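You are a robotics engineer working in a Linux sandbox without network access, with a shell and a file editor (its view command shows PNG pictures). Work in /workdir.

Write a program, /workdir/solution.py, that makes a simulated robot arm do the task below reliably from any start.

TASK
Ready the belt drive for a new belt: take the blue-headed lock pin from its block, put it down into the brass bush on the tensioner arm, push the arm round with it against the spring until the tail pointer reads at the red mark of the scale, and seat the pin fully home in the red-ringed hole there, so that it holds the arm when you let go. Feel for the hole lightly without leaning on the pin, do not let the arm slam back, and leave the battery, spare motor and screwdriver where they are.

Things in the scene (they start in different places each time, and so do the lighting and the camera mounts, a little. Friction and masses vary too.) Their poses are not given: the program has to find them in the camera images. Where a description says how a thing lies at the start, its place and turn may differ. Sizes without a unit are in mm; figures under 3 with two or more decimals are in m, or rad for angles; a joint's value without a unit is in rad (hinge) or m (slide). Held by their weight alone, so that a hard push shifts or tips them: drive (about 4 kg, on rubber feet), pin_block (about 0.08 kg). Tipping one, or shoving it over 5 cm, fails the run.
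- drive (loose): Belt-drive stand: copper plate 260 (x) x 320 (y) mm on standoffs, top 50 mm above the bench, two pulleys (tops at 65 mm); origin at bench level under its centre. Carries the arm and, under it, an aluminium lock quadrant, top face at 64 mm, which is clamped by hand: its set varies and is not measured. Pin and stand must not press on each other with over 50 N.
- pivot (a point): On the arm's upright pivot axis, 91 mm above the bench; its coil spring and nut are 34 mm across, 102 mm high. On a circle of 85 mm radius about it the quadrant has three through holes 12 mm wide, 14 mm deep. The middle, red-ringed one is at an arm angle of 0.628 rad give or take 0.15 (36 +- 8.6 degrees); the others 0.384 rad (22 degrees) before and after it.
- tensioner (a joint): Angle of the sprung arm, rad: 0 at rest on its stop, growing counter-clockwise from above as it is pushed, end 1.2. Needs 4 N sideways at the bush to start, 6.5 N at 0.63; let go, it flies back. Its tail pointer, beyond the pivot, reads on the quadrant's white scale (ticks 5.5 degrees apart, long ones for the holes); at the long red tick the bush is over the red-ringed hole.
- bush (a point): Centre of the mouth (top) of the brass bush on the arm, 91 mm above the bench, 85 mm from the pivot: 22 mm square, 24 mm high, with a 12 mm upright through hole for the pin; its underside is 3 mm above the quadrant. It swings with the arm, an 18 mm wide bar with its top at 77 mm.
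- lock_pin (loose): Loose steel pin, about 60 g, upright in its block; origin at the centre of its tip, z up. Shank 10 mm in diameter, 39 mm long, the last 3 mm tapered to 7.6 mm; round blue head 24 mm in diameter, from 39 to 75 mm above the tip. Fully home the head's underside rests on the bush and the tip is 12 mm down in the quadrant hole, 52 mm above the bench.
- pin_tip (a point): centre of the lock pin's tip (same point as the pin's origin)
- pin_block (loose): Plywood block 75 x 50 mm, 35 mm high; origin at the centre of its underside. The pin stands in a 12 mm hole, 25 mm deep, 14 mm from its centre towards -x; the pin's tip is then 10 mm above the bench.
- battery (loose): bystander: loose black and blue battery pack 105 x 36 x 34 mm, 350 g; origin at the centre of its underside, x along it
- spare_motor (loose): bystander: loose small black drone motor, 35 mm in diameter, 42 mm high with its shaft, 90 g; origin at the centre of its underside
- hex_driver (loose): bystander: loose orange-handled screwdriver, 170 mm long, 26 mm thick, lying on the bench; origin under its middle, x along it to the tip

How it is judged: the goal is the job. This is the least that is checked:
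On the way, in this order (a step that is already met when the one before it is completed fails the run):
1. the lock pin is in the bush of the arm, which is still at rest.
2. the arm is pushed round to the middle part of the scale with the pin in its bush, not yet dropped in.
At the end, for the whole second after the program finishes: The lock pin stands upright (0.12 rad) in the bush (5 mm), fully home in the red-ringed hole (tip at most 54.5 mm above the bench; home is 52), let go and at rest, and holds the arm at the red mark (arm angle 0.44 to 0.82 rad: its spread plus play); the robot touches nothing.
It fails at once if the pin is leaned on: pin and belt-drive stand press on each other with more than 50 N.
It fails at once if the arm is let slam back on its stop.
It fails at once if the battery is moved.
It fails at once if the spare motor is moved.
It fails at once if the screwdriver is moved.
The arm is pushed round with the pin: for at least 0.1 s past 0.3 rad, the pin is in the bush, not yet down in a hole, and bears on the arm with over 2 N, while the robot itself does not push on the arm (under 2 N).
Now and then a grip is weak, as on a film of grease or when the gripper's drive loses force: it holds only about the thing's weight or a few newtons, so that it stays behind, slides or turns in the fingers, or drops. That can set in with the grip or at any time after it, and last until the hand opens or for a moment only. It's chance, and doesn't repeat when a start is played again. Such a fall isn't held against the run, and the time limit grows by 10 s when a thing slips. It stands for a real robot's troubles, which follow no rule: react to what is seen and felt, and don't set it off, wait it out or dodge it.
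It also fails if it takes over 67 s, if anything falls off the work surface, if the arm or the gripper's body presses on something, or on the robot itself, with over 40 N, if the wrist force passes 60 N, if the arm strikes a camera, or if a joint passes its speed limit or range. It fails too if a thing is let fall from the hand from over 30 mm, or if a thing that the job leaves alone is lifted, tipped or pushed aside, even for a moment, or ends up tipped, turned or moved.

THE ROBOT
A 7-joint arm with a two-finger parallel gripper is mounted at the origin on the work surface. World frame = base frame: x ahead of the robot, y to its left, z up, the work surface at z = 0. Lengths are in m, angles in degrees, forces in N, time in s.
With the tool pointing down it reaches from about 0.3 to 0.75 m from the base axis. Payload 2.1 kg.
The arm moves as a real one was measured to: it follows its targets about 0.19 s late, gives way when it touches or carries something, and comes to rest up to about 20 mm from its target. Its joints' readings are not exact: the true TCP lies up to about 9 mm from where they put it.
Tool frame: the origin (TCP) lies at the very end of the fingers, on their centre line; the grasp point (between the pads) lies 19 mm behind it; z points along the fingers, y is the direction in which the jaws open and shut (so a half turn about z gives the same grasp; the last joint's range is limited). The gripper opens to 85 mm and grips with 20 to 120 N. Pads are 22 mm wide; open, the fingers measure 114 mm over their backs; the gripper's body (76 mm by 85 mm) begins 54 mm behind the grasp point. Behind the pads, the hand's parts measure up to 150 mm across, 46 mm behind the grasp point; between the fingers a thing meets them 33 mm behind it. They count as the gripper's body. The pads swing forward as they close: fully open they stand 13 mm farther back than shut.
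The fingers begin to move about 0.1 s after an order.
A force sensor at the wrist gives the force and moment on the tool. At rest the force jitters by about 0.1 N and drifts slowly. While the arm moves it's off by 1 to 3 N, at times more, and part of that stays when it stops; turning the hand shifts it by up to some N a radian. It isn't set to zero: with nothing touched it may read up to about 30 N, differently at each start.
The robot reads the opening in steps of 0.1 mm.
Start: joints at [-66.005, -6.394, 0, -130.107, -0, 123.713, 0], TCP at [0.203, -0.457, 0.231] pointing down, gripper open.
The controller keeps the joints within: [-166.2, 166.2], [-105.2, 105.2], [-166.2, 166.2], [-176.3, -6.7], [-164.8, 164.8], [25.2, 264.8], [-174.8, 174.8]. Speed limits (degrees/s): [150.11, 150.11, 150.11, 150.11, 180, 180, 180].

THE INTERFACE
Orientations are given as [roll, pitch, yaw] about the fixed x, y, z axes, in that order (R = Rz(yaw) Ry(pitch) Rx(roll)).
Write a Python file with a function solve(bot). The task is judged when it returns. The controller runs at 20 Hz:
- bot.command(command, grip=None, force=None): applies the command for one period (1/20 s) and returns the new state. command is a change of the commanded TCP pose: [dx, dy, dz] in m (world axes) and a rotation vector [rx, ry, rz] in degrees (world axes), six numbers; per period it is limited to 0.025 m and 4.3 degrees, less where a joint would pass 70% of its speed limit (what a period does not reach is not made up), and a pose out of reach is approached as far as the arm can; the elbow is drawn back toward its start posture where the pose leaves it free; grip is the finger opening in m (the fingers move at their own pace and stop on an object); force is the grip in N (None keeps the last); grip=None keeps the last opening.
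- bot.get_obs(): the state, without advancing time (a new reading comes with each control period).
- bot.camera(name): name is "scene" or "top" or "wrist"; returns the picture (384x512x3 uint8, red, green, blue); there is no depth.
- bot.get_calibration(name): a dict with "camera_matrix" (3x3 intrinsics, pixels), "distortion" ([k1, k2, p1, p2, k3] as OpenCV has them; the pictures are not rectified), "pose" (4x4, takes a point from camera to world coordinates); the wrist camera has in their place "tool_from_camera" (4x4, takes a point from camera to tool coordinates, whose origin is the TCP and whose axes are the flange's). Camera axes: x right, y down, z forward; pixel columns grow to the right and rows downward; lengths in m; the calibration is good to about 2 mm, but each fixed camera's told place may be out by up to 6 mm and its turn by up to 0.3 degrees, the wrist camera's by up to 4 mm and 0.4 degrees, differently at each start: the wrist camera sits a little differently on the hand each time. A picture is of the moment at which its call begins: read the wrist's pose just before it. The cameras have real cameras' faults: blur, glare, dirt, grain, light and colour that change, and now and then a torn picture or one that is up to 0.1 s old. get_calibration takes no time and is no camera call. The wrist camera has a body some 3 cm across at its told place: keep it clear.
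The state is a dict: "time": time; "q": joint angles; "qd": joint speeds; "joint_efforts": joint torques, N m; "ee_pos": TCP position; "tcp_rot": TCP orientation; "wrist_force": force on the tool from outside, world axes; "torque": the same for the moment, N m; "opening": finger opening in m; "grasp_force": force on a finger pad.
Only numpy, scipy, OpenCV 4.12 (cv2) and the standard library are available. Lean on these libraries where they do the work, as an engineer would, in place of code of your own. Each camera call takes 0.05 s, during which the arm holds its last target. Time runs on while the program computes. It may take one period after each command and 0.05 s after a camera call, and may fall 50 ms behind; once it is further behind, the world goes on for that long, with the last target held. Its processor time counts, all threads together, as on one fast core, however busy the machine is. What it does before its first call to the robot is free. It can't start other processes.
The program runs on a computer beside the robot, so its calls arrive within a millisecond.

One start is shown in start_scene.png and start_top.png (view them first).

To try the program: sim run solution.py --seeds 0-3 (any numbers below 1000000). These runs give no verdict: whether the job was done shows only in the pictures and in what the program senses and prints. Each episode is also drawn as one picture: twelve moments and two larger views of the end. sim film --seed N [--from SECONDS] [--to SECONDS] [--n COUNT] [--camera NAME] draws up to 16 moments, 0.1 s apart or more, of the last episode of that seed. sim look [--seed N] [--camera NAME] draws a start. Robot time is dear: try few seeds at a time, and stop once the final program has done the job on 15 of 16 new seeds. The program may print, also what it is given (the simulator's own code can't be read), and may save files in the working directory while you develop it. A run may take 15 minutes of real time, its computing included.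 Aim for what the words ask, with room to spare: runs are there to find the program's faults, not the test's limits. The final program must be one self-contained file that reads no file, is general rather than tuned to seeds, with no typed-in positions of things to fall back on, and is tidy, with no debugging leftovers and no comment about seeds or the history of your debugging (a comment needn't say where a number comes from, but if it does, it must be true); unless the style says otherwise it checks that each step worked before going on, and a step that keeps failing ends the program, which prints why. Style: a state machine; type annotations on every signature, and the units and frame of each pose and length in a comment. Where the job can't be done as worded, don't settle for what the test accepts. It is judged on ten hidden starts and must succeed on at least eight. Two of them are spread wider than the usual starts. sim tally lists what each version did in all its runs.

View /workdir/start_scene.png

View /workdir/start_top.png

```bash
cd /workdir; ls -la; sim --help; nproc; python3 -c "import cv2,scipy,numpy;print(cv2.__version__,scipy.__version__,numpy.__version__)"
```

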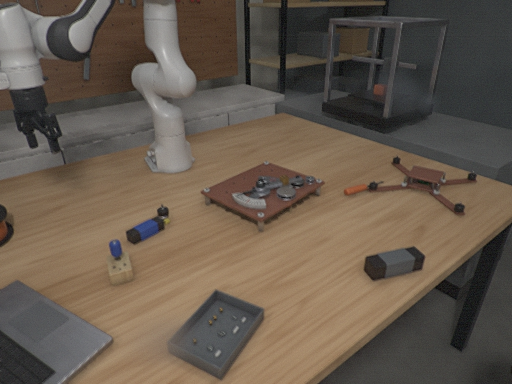

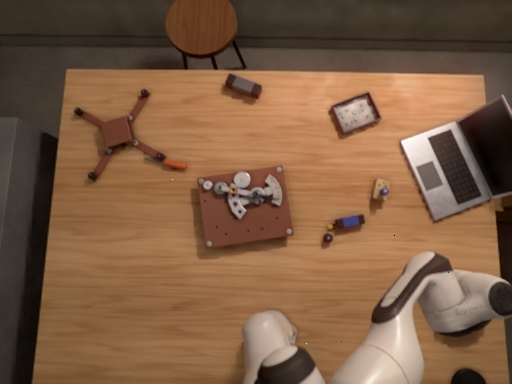

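```text
total 552
drwxr-xr-x  3 agent agent   4096 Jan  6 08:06 .
drwxr-xr-x 23 root  root    4096 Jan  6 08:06 ..
drwxr-xr-x  2 agent agent   4096 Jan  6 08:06 pics
-rw-r--r--  1 agent agent 305190 Jan  1  1970 start_scene.png
-rw-r--r--  1 agent agent 245631 Jan  1  1970 start_top.png
usage: sim [-h] {run,look,film,tally} ...

positional arguments:
  {run,look,film,tally}

options:
  -h, --help            show this help message and exit
4
4.12.0 1.16.1 2.3.5
```

```bash
cd /workdir; for c in run look film tally; do sim $c --help; done; ls pics; for s in 0 1 2 3 4 5; do sim look --seed $s --camera top; done; sim look --seed 0 --camera wrist
```

```text
usage: sim run [-h] [--seeds SEEDS] [--film] program

positional arguments:
  program

options:
  -h, --help     show this help message and exit
  --seeds SEEDS
  --film
usage: sim look [-h] [--seed SEED] [--camera CAMERA]

options:
  -h, --help       show this help message and exit
  --seed SEED
  --camera CAMERA
usage: sim film [-h] [--seed SEED] [--from START] [--to STOP] [--n N]
                [--camera CAMERA]

options:
  -h, --help       show this help message and exit
  --seed SEED
  --from START
  --to STOP
  --n N
  --camera CAMERA
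usage: sim tally [-h] [program]

positional arguments:
  program

options:
  -h, --help  show this help message and exit
picture: /workdir/pics/look_1.png
picture: /workdir/pics/look_2.png
picture: /workdir/pics/look_3.png
picture: /workdir/pics/look_4.png
picture: /workdir/pics/look_5.png
picture: /workdir/pics/look_6.png
picture: /workdir/pics/look_7.png
```

```bash
cd /workdir; python3 -c "
import cv2,numpy as np
im=[cv2.imread(f'pics/look_{i}.png') for i in range(1,8)]
print([i.shape for i in im])
cv2.imwrite('m.png',np.vstack([np.hstack(im[:3]),np.hstack(im[3:6])]))
"
```

View /workdir/m.png

View /workdir/pics/look_7.png

```text
[(384, 512, 3), (384, 512, 3), (384, 512, 3), (384, 512, 3), (384, 512, 3), (384, 512, 3), (384, 512, 3)]
```

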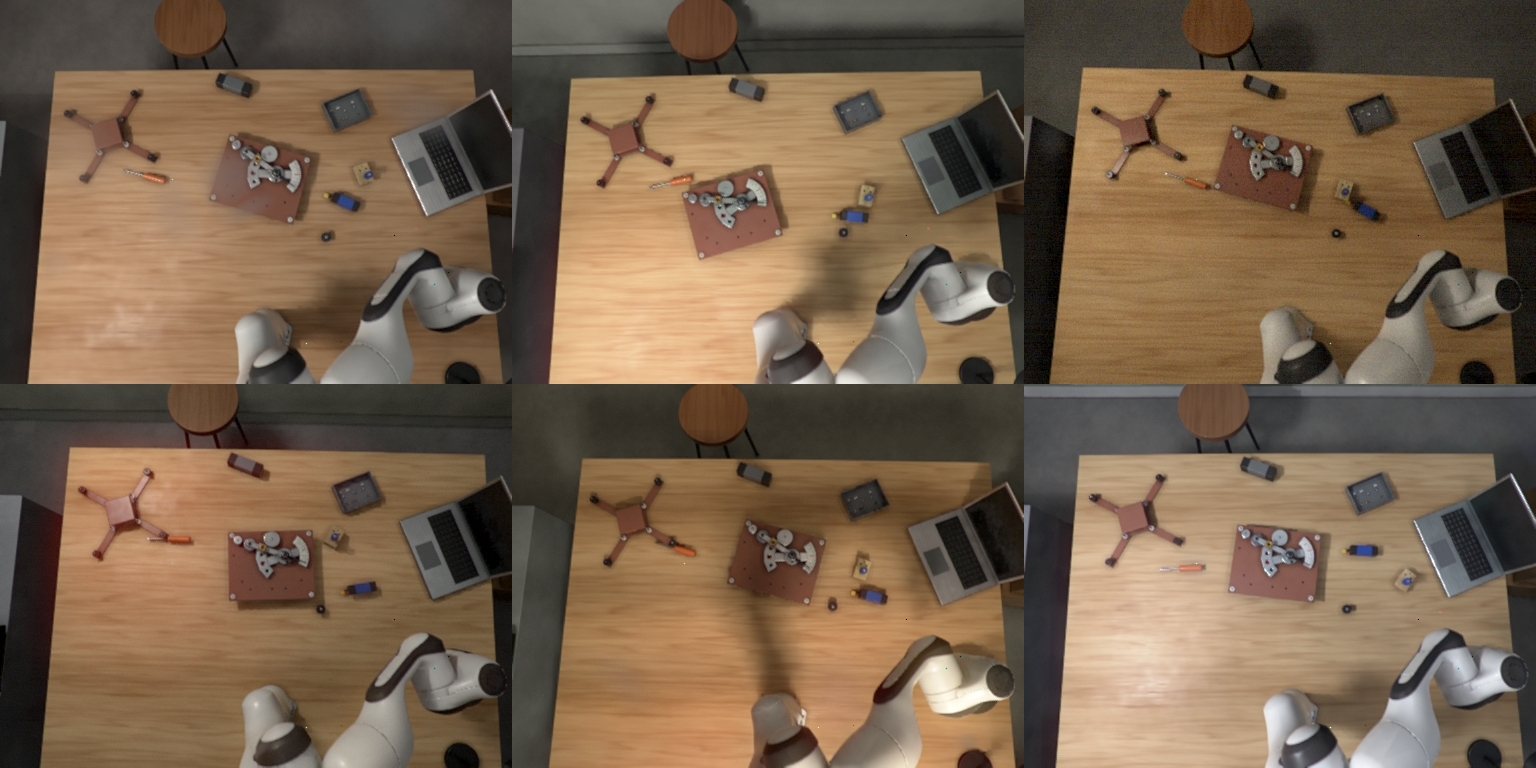

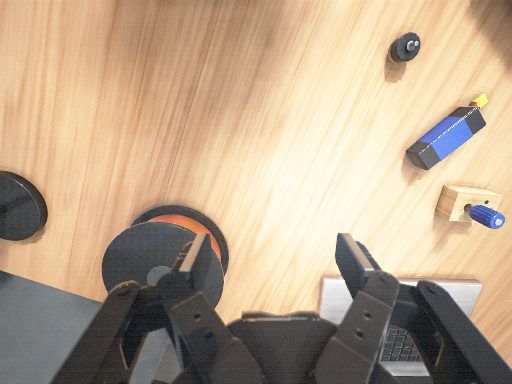

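```bash
cd /workdir; mkdir -p dev data; cat > dev/e0.py <<'E'
import numpy as np, pickle
def solve(bot):
    np.set_printoptions(precision=4,suppress=True)
    c={n:bot.get_calibration(n) for n in ('scene','top','wrist')}
    for n in c: print(n,c[n])
    print(bot.get_obs())
    im={n:bot.camera(n) for n in c}
    pickle.dump((c,im,bot.get_obs()),open('data/e0.pkl','wb'))
E
sim run dev/e0.py --seeds 0
```

```text
seed 0: ran (1.45 s)
  peaks (forces smoothed over 0.04 s; joint_speed as a share of its limit): {'wrist_N': 0.05, 'joint_speed': 0.0}
  printed:
    scene {'camera_matrix': array([[370.9653,   0.    , 257.036 ],
           [  0.    , 371.0987, 191.5747],
           [  0.    ,   0.    ,   1.    ]]), 'distortion': array([ 0.0087, -0.0566, -0.0003,  0.0001,  0.0376]), 'pose': array([[ 0.6086,  0.3729, -0.7004,  1.2747],
           [ 0.7934, -0.2823,  0.5392, -0.5889],
           [ 0.0033, -0.8839, -0.4677,  0.608 ],
           [ 0.    ,  0.    ,  0.    ,  1.    ]])}
    top {'camera_matrix': array([[345.12  ,   0.    , 263.2173],
           [  0.    , 344.7467, 191.98  ],
           [  0.    ,   0.    ,   1.    ]]), 'distortion': array([-0.0546,  0.0641,  0.0003, -0.    , -0.0207]), 'pose': array([[-0.0073, -0.9905,  0.1374,  0.3228],
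           [-1.    ,  0.007 , -0.0026,  0.0109],
           [ 0.0016, -0.1374, -0.9905,  1.3004],
           [ 0.    ,  0.    ,  0.    ,  1.    ]])}
    wrist {'camera_matrix': array([[217.056,   0.   , 264.492],
           [  0.   , 231.68 , 183.692],
           [  0.   ,   0.   ,   1.   ]]), 'distortion': array([0., 0., 0., 0., 0.]), 'tool_from_camera': array([[ 0.0006,  0.9475,  0.3196, -0.0816],
           [-1.    ,  0.0009, -0.0007,  0.0045],
           [-0.001 , -0.3196,  0.9475, -0.1423],
           [ 0.    ,  0.    ,  0.    ,  1.    ]])}
    {'time': 0.0, 'q': array([ -66.0057,   -6.0026,    0.0019, -130.0667,   -0.0005,  123.7156,
              0.0019]), 'qd': array([-0.1182, -0.0518, -0.0911, -0.0121,  0.0622,  0.1689,  0.0194]), 'joint_efforts': array([ -0.0046, -27.8627,  -0.1105,  23.3948,   0.6641,   2.5545,
            -0.0609]), 'ee_pos': array([ 0.2032, -0.4564,  0.2282]), 'tcp_rot': array([179.9994,   0.3484, -66.0054]), 'wrist_force': array([  3.3715,   6.4188, -10.7476]), 'torque': array([ 0.1944, -0.0113,  0.0511]), 'grasp_force': 0.0, 'opening': 0.08537600000000001}
1 run
```

```bash
cd /workdir; cat > dev/e1.py <<'E'
import numpy as np, pickle
from scipy.spatial.transform import Rotation as Ro
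def solve(bot):
    np.set_printoptions(precision=4,suppress=True)
    c={n:bot.get_calibration(n) for n in ('scene','top','wrist')}
    log=[];pics=[]
    o=bot.get_obs()
    S=dict(p=np.array([.203,-.457,.231]),R=Ro.from_euler('xyz',[180,0,-66.005],degrees=True))
    def step(p,R,**k):
        o=bot.command(np.r_[p-S['p'],np.degrees((R*S['R'].inv()).as_rotvec())],**k)
        S['p']=p.copy();S['R']=R
        log.append((p.copy(),R.as_euler('xyz',degrees=True),o));return o
    def move(p,yaw,T,hold=0.8):
        p0=S['p'].copy();R0=S['R'];R1=Ro.from_euler('xyz',[180,0,yaw],degrees=True);rv=(R1*R0.inv()).as_rotvec()
        n=int(T*20)
        for i in range(1,n+1):
            s=i/n;s=s**3*(10-15*s+6*s*s)
            step(p0+s*(np.array(p)-p0),Ro.from_rotvec(rv*s)*R0)
        for i in range(int(hold*20)): o=step(S['p'],S['R'])
        o=bot.get_obs()
        print(round(o['time'],2),p,yaw,(o['ee_pos']-p)*1000,o['tcp_rot'],o['wrist_force'])
    def pic(n='wrist'):
        o=bot.get_obs();pics.append((n,o,bot.camera(n)))
    pic('top');pic('scene')
    move([.54,-.36,.2],0,2.0);pic()
    move([.54,-.36,.12],0,1.0);pic()
    move([.54,-.36,.25],0,1.0,0.1)
    move([.56,0,.25],0,1.8);pic()
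    move([.58,0,.16],0,1.0);pic();pic()
    move([.58,0,.16],60,1.5);pic()
    move([.58,0,.16],-60,2.0);pic()
    for ax in range(3):
        p=S['p'].copy()
        for sg,n in((1,30),(-1,50),(1,20)):
            for i in range(n):
                p[ax]+=sg*.0004;step(p,S['R'])
    pickle.dump((c,log,pics),open('data/e1.pkl','wb'))
E
sim run dev/e1.py --seeds 0; python3 -c "
import pickle,cv2,numpy as np
c,log,pics=pickle.load(open('data/e1.pkl','rb'))
im=[p[2][...,::-1] for p in pics[2:]]
cv2.imwrite('m.png',np.vstack([np.hstack(im[:3]),np.hstack([im[3],im[5],im[6]])]))
cv2.imwrite('m2.png',cv2.resize(im[3],None,fx=3,fy=3,interpolation=cv2.INTER_CUBIC))
"; python3 -c "import matplotlib"
```

View /workdir/m.png

View /workdir/m2.png

```text
seed 0: ran (31.95 s)
  peaks (forces smoothed over 0.04 s; joint_speed as a share of its limit): {'wrist_N': 1.39, 'joint_speed': 0.47}
  printed:
    2.9 [0.54, -0.36, 0.2] 0 [ 0.1744  0.0469 -6.3385] [179.4108  -0.4625  -0.6668] [  3.0064   6.1931 -10.8683]
    4.75 [0.54, -0.36, 0.12] 0 [-1.2871 -0.1672 -6.2596] [-179.8715    1.154    -0.4934] [  2.8137   6.2778 -10.7192]
    5.9 [0.54, -0.36, 0.25] 0 [ 2.5866 -3.2091 -4.0068] [178.9617  -0.3497  -0.613 ] [ 2.723   5.9594 -9.5019]
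    8.5 [0.56, 0, 0.25] 0 [ 3.2027 -3.1932 -5.2966] [179.5529   1.3104   1.1112] [  2.9372   6.3978 -10.6434]
    10.35 [0.58, 0, 0.16] 0 [-2.7972 -1.2354 -7.3368] [-179.8289    1.1292    1.0442] [  2.8253   6.0382 -10.7111]
    12.75 [0.58, 0, 0.16] 60 [-2.7021  0.9823 -7.2115] [-178.9146    0.3475   59.1492] [  2.6115   5.8399 -10.6404]
    15.6 [0.58, 0, 0.16] -60 [-2.6875 -3.2732 -7.5307] [178.7193   0.2875 -46.31  ] [  3.0377   6.2364 -10.6251]
seed 0 drawn, picture: /workdir/pics/film_2_0.png
1 run
Traceback (most recent call last):
  File "<string>", line 1, in <module>
    import matplotlib
ModuleNotFoundError: No module named 'matplotlib'
```

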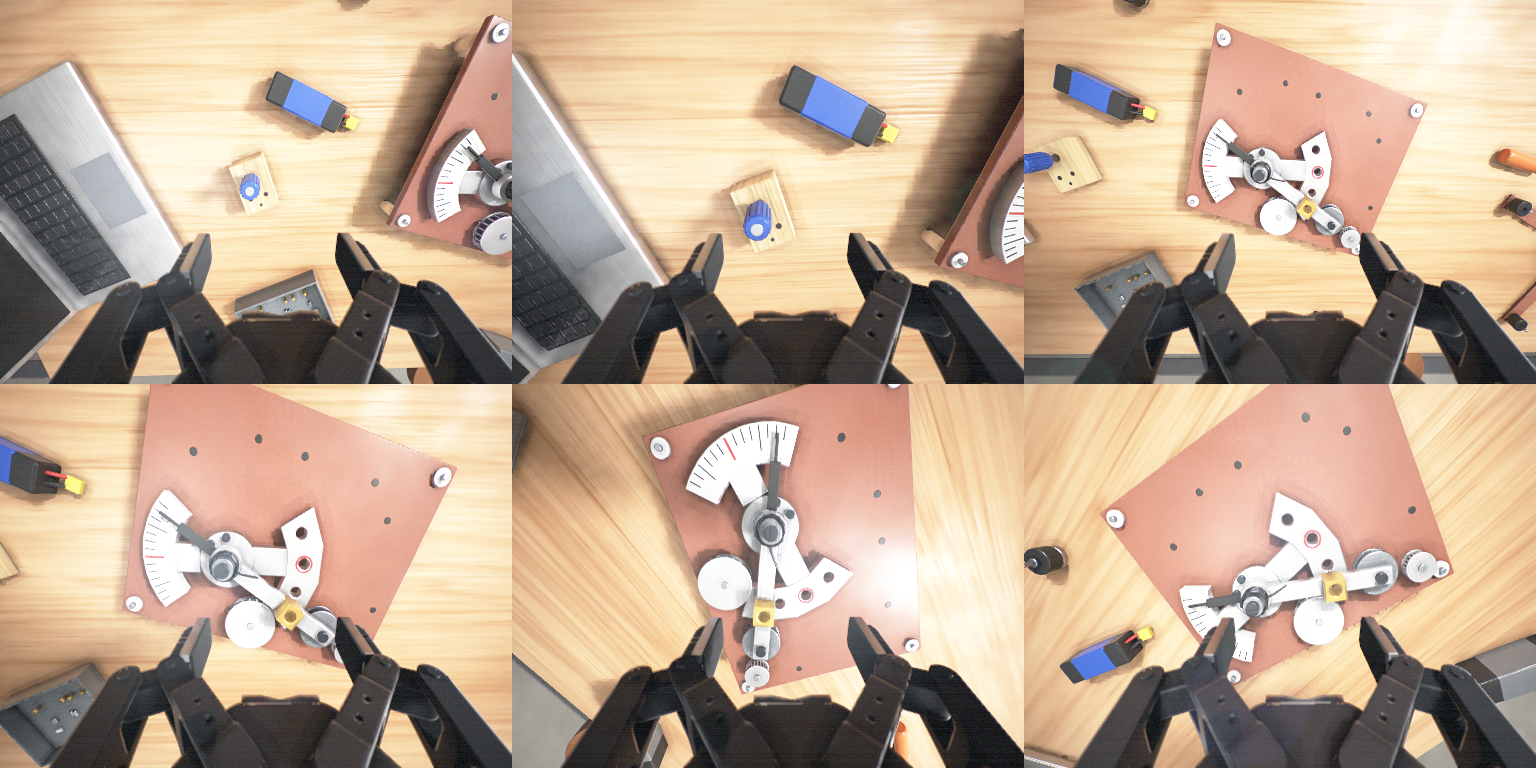

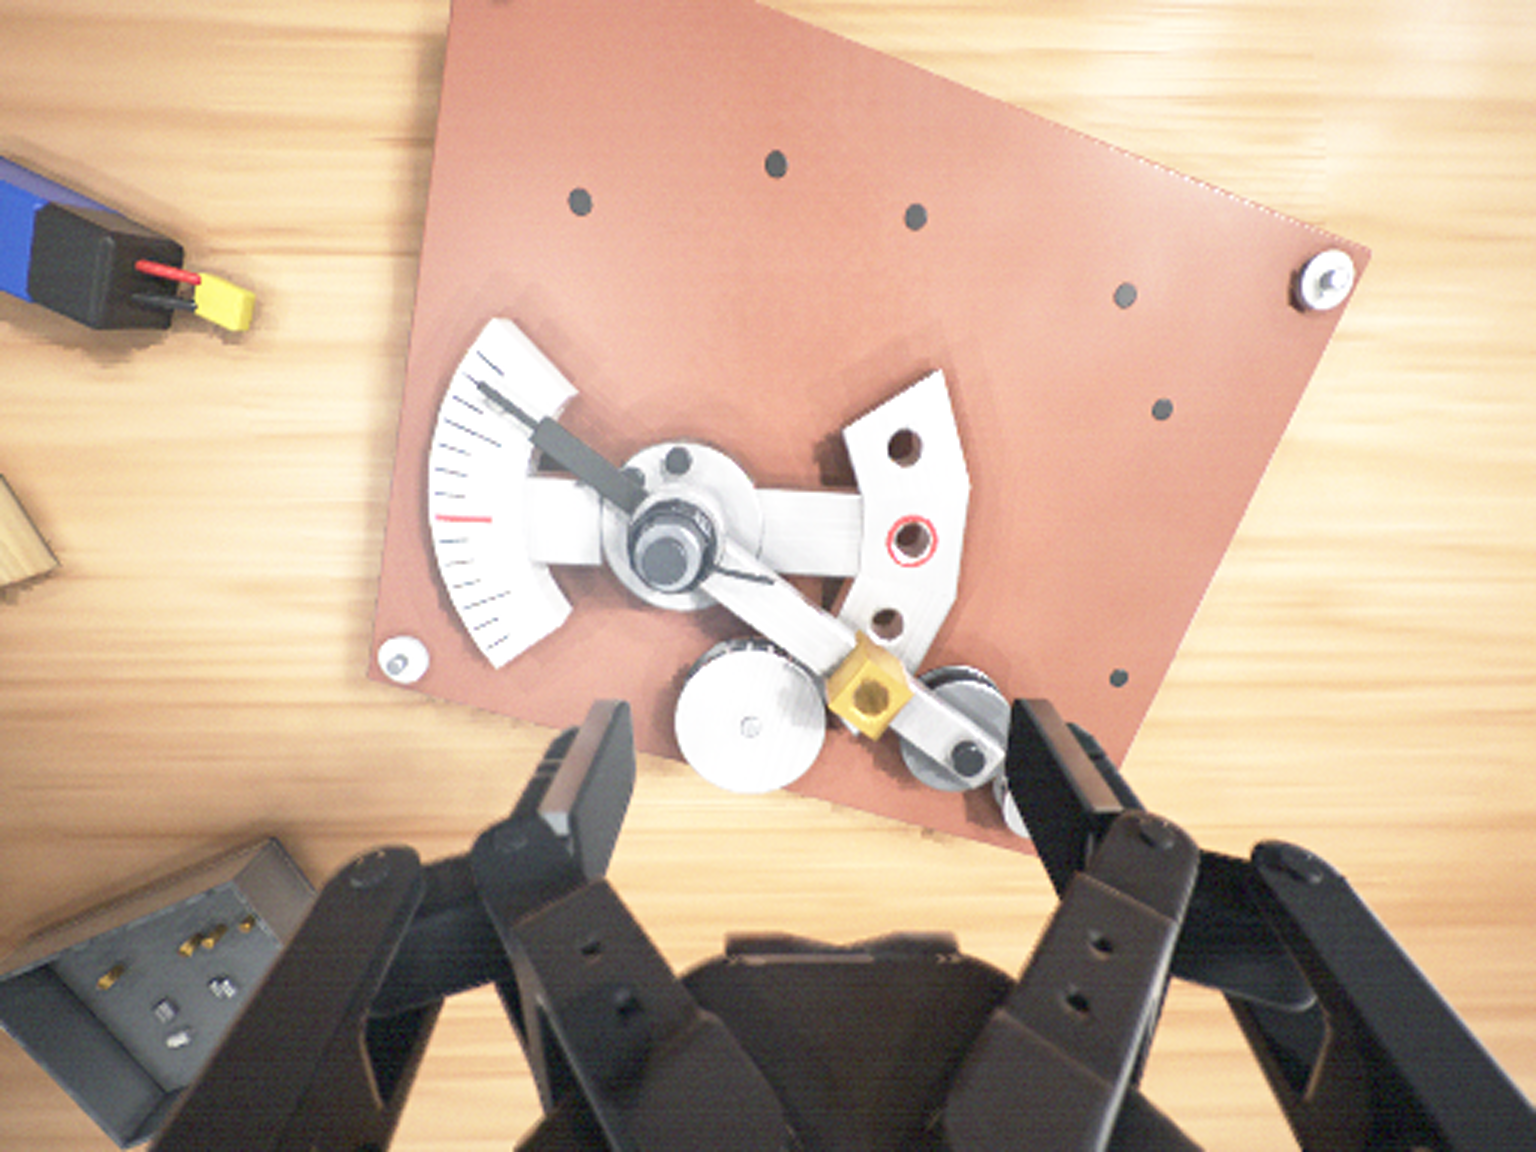

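```bash
cd /workdir; cat > dev/plot.py <<'E'
import cv2,numpy as np
COL=[(255,0,0),(0,150,0),(0,0,255),(0,0,0),(200,0,200),(0,160,200),(160,160,0)]
def plot(panels,fn,W=1500,H=230):
    out=[]
    for title,t,Y in panels:
        Y=np.array(Y,float);Y=Y.reshape(len(t),-1);t=np.array(t)
        im=np.full((H,W,3),255,np.uint8)
        lo,hi=np.nanmin(Y),np.nanmax(Y);hi+=1e-9
        X=lambda v:(60+(v-t[0])/(t[-1]-t[0])*(W-70));Yf=lambda v:(H-18-(v-lo)/(hi-lo)*(H-34))
        def ticks(a,b,n):
            s=10**np.floor(np.log10((b-a)/n));s*=min([m for m in(1,2,5,10) if (b-a)/(s*m)<=n*1.01]);return np.arange(np.ceil(a/s)*s,b,s)
        for v in ticks(lo,hi,10):
            cv2.line(im,(60,int(Yf(v))),(W,int(Yf(v))),(225,)*3);cv2.putText(im,f'{v:.4g}',(2,int(Yf(v))+4),0,.4,(0,0,0))
        for v in ticks(t[0],t[-1],30):
            cv2.line(im,(int(X(v)),0),(int(X(v)),H-15),(225,)*3);cv2.putText(im,f'{v:.4g}',(int(X(v))-8,H-4),0,.4,(0,0,0))
        for k in range(Y.shape[1]):
            cv2.polylines(im,[np.int32(np.c_[X(t),Yf(Y[:,k])]*16)],False,COL[k%7],1,cv2.LINE_AA,4)
        cv2.putText(im,title,(70,13),0,.5,(0,0,0));out.append(im)
    cv2.imwrite(fn,np.vstack(out))
E
python3 -c "
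import sys;sys.path.insert(0,'dev')
from plot import *
import pickle
c,log,pics=pickle.load(open('data/e1.pkl','rb'))
t=np.array([l[2]['time'] for l in log]);P=np.array([l[0] for l in log]);E=np.array([l[2]['ee_pos'] for l in log]);F=np.array([l[2]['wrist_force'] for l in log]);R=np.array([l[2]['tcp_rot'] for l in log]);Q=np.array([l[2]['q'] for l in log])
R[:,0]%=360
m=t>15.5;i=np.argmax(m)
plot([('cmd xyz, meas xyz',t[m],np.c_[P[m]-P[i],E[m]-P[i]]*1000),('rot',t[m],R[m]-R[i]),('q',t[m],Q[m]-Q[i]),('F',t,F-F[0]),('err',t,np.clip((E-P)*1000,-20,20))],'m.png')
print(Q[i],Q[i-60])
"
```

View /workdir/m.png

```text
[   3.73937628   12.78608924   -3.96021464 -118.0440557     0.25320821
  129.67608003   46.00552719] [  -5.93336386   12.78624242    6.17181764 -118.04566284   -1.40505553
  129.64207917  -58.10156497]
```

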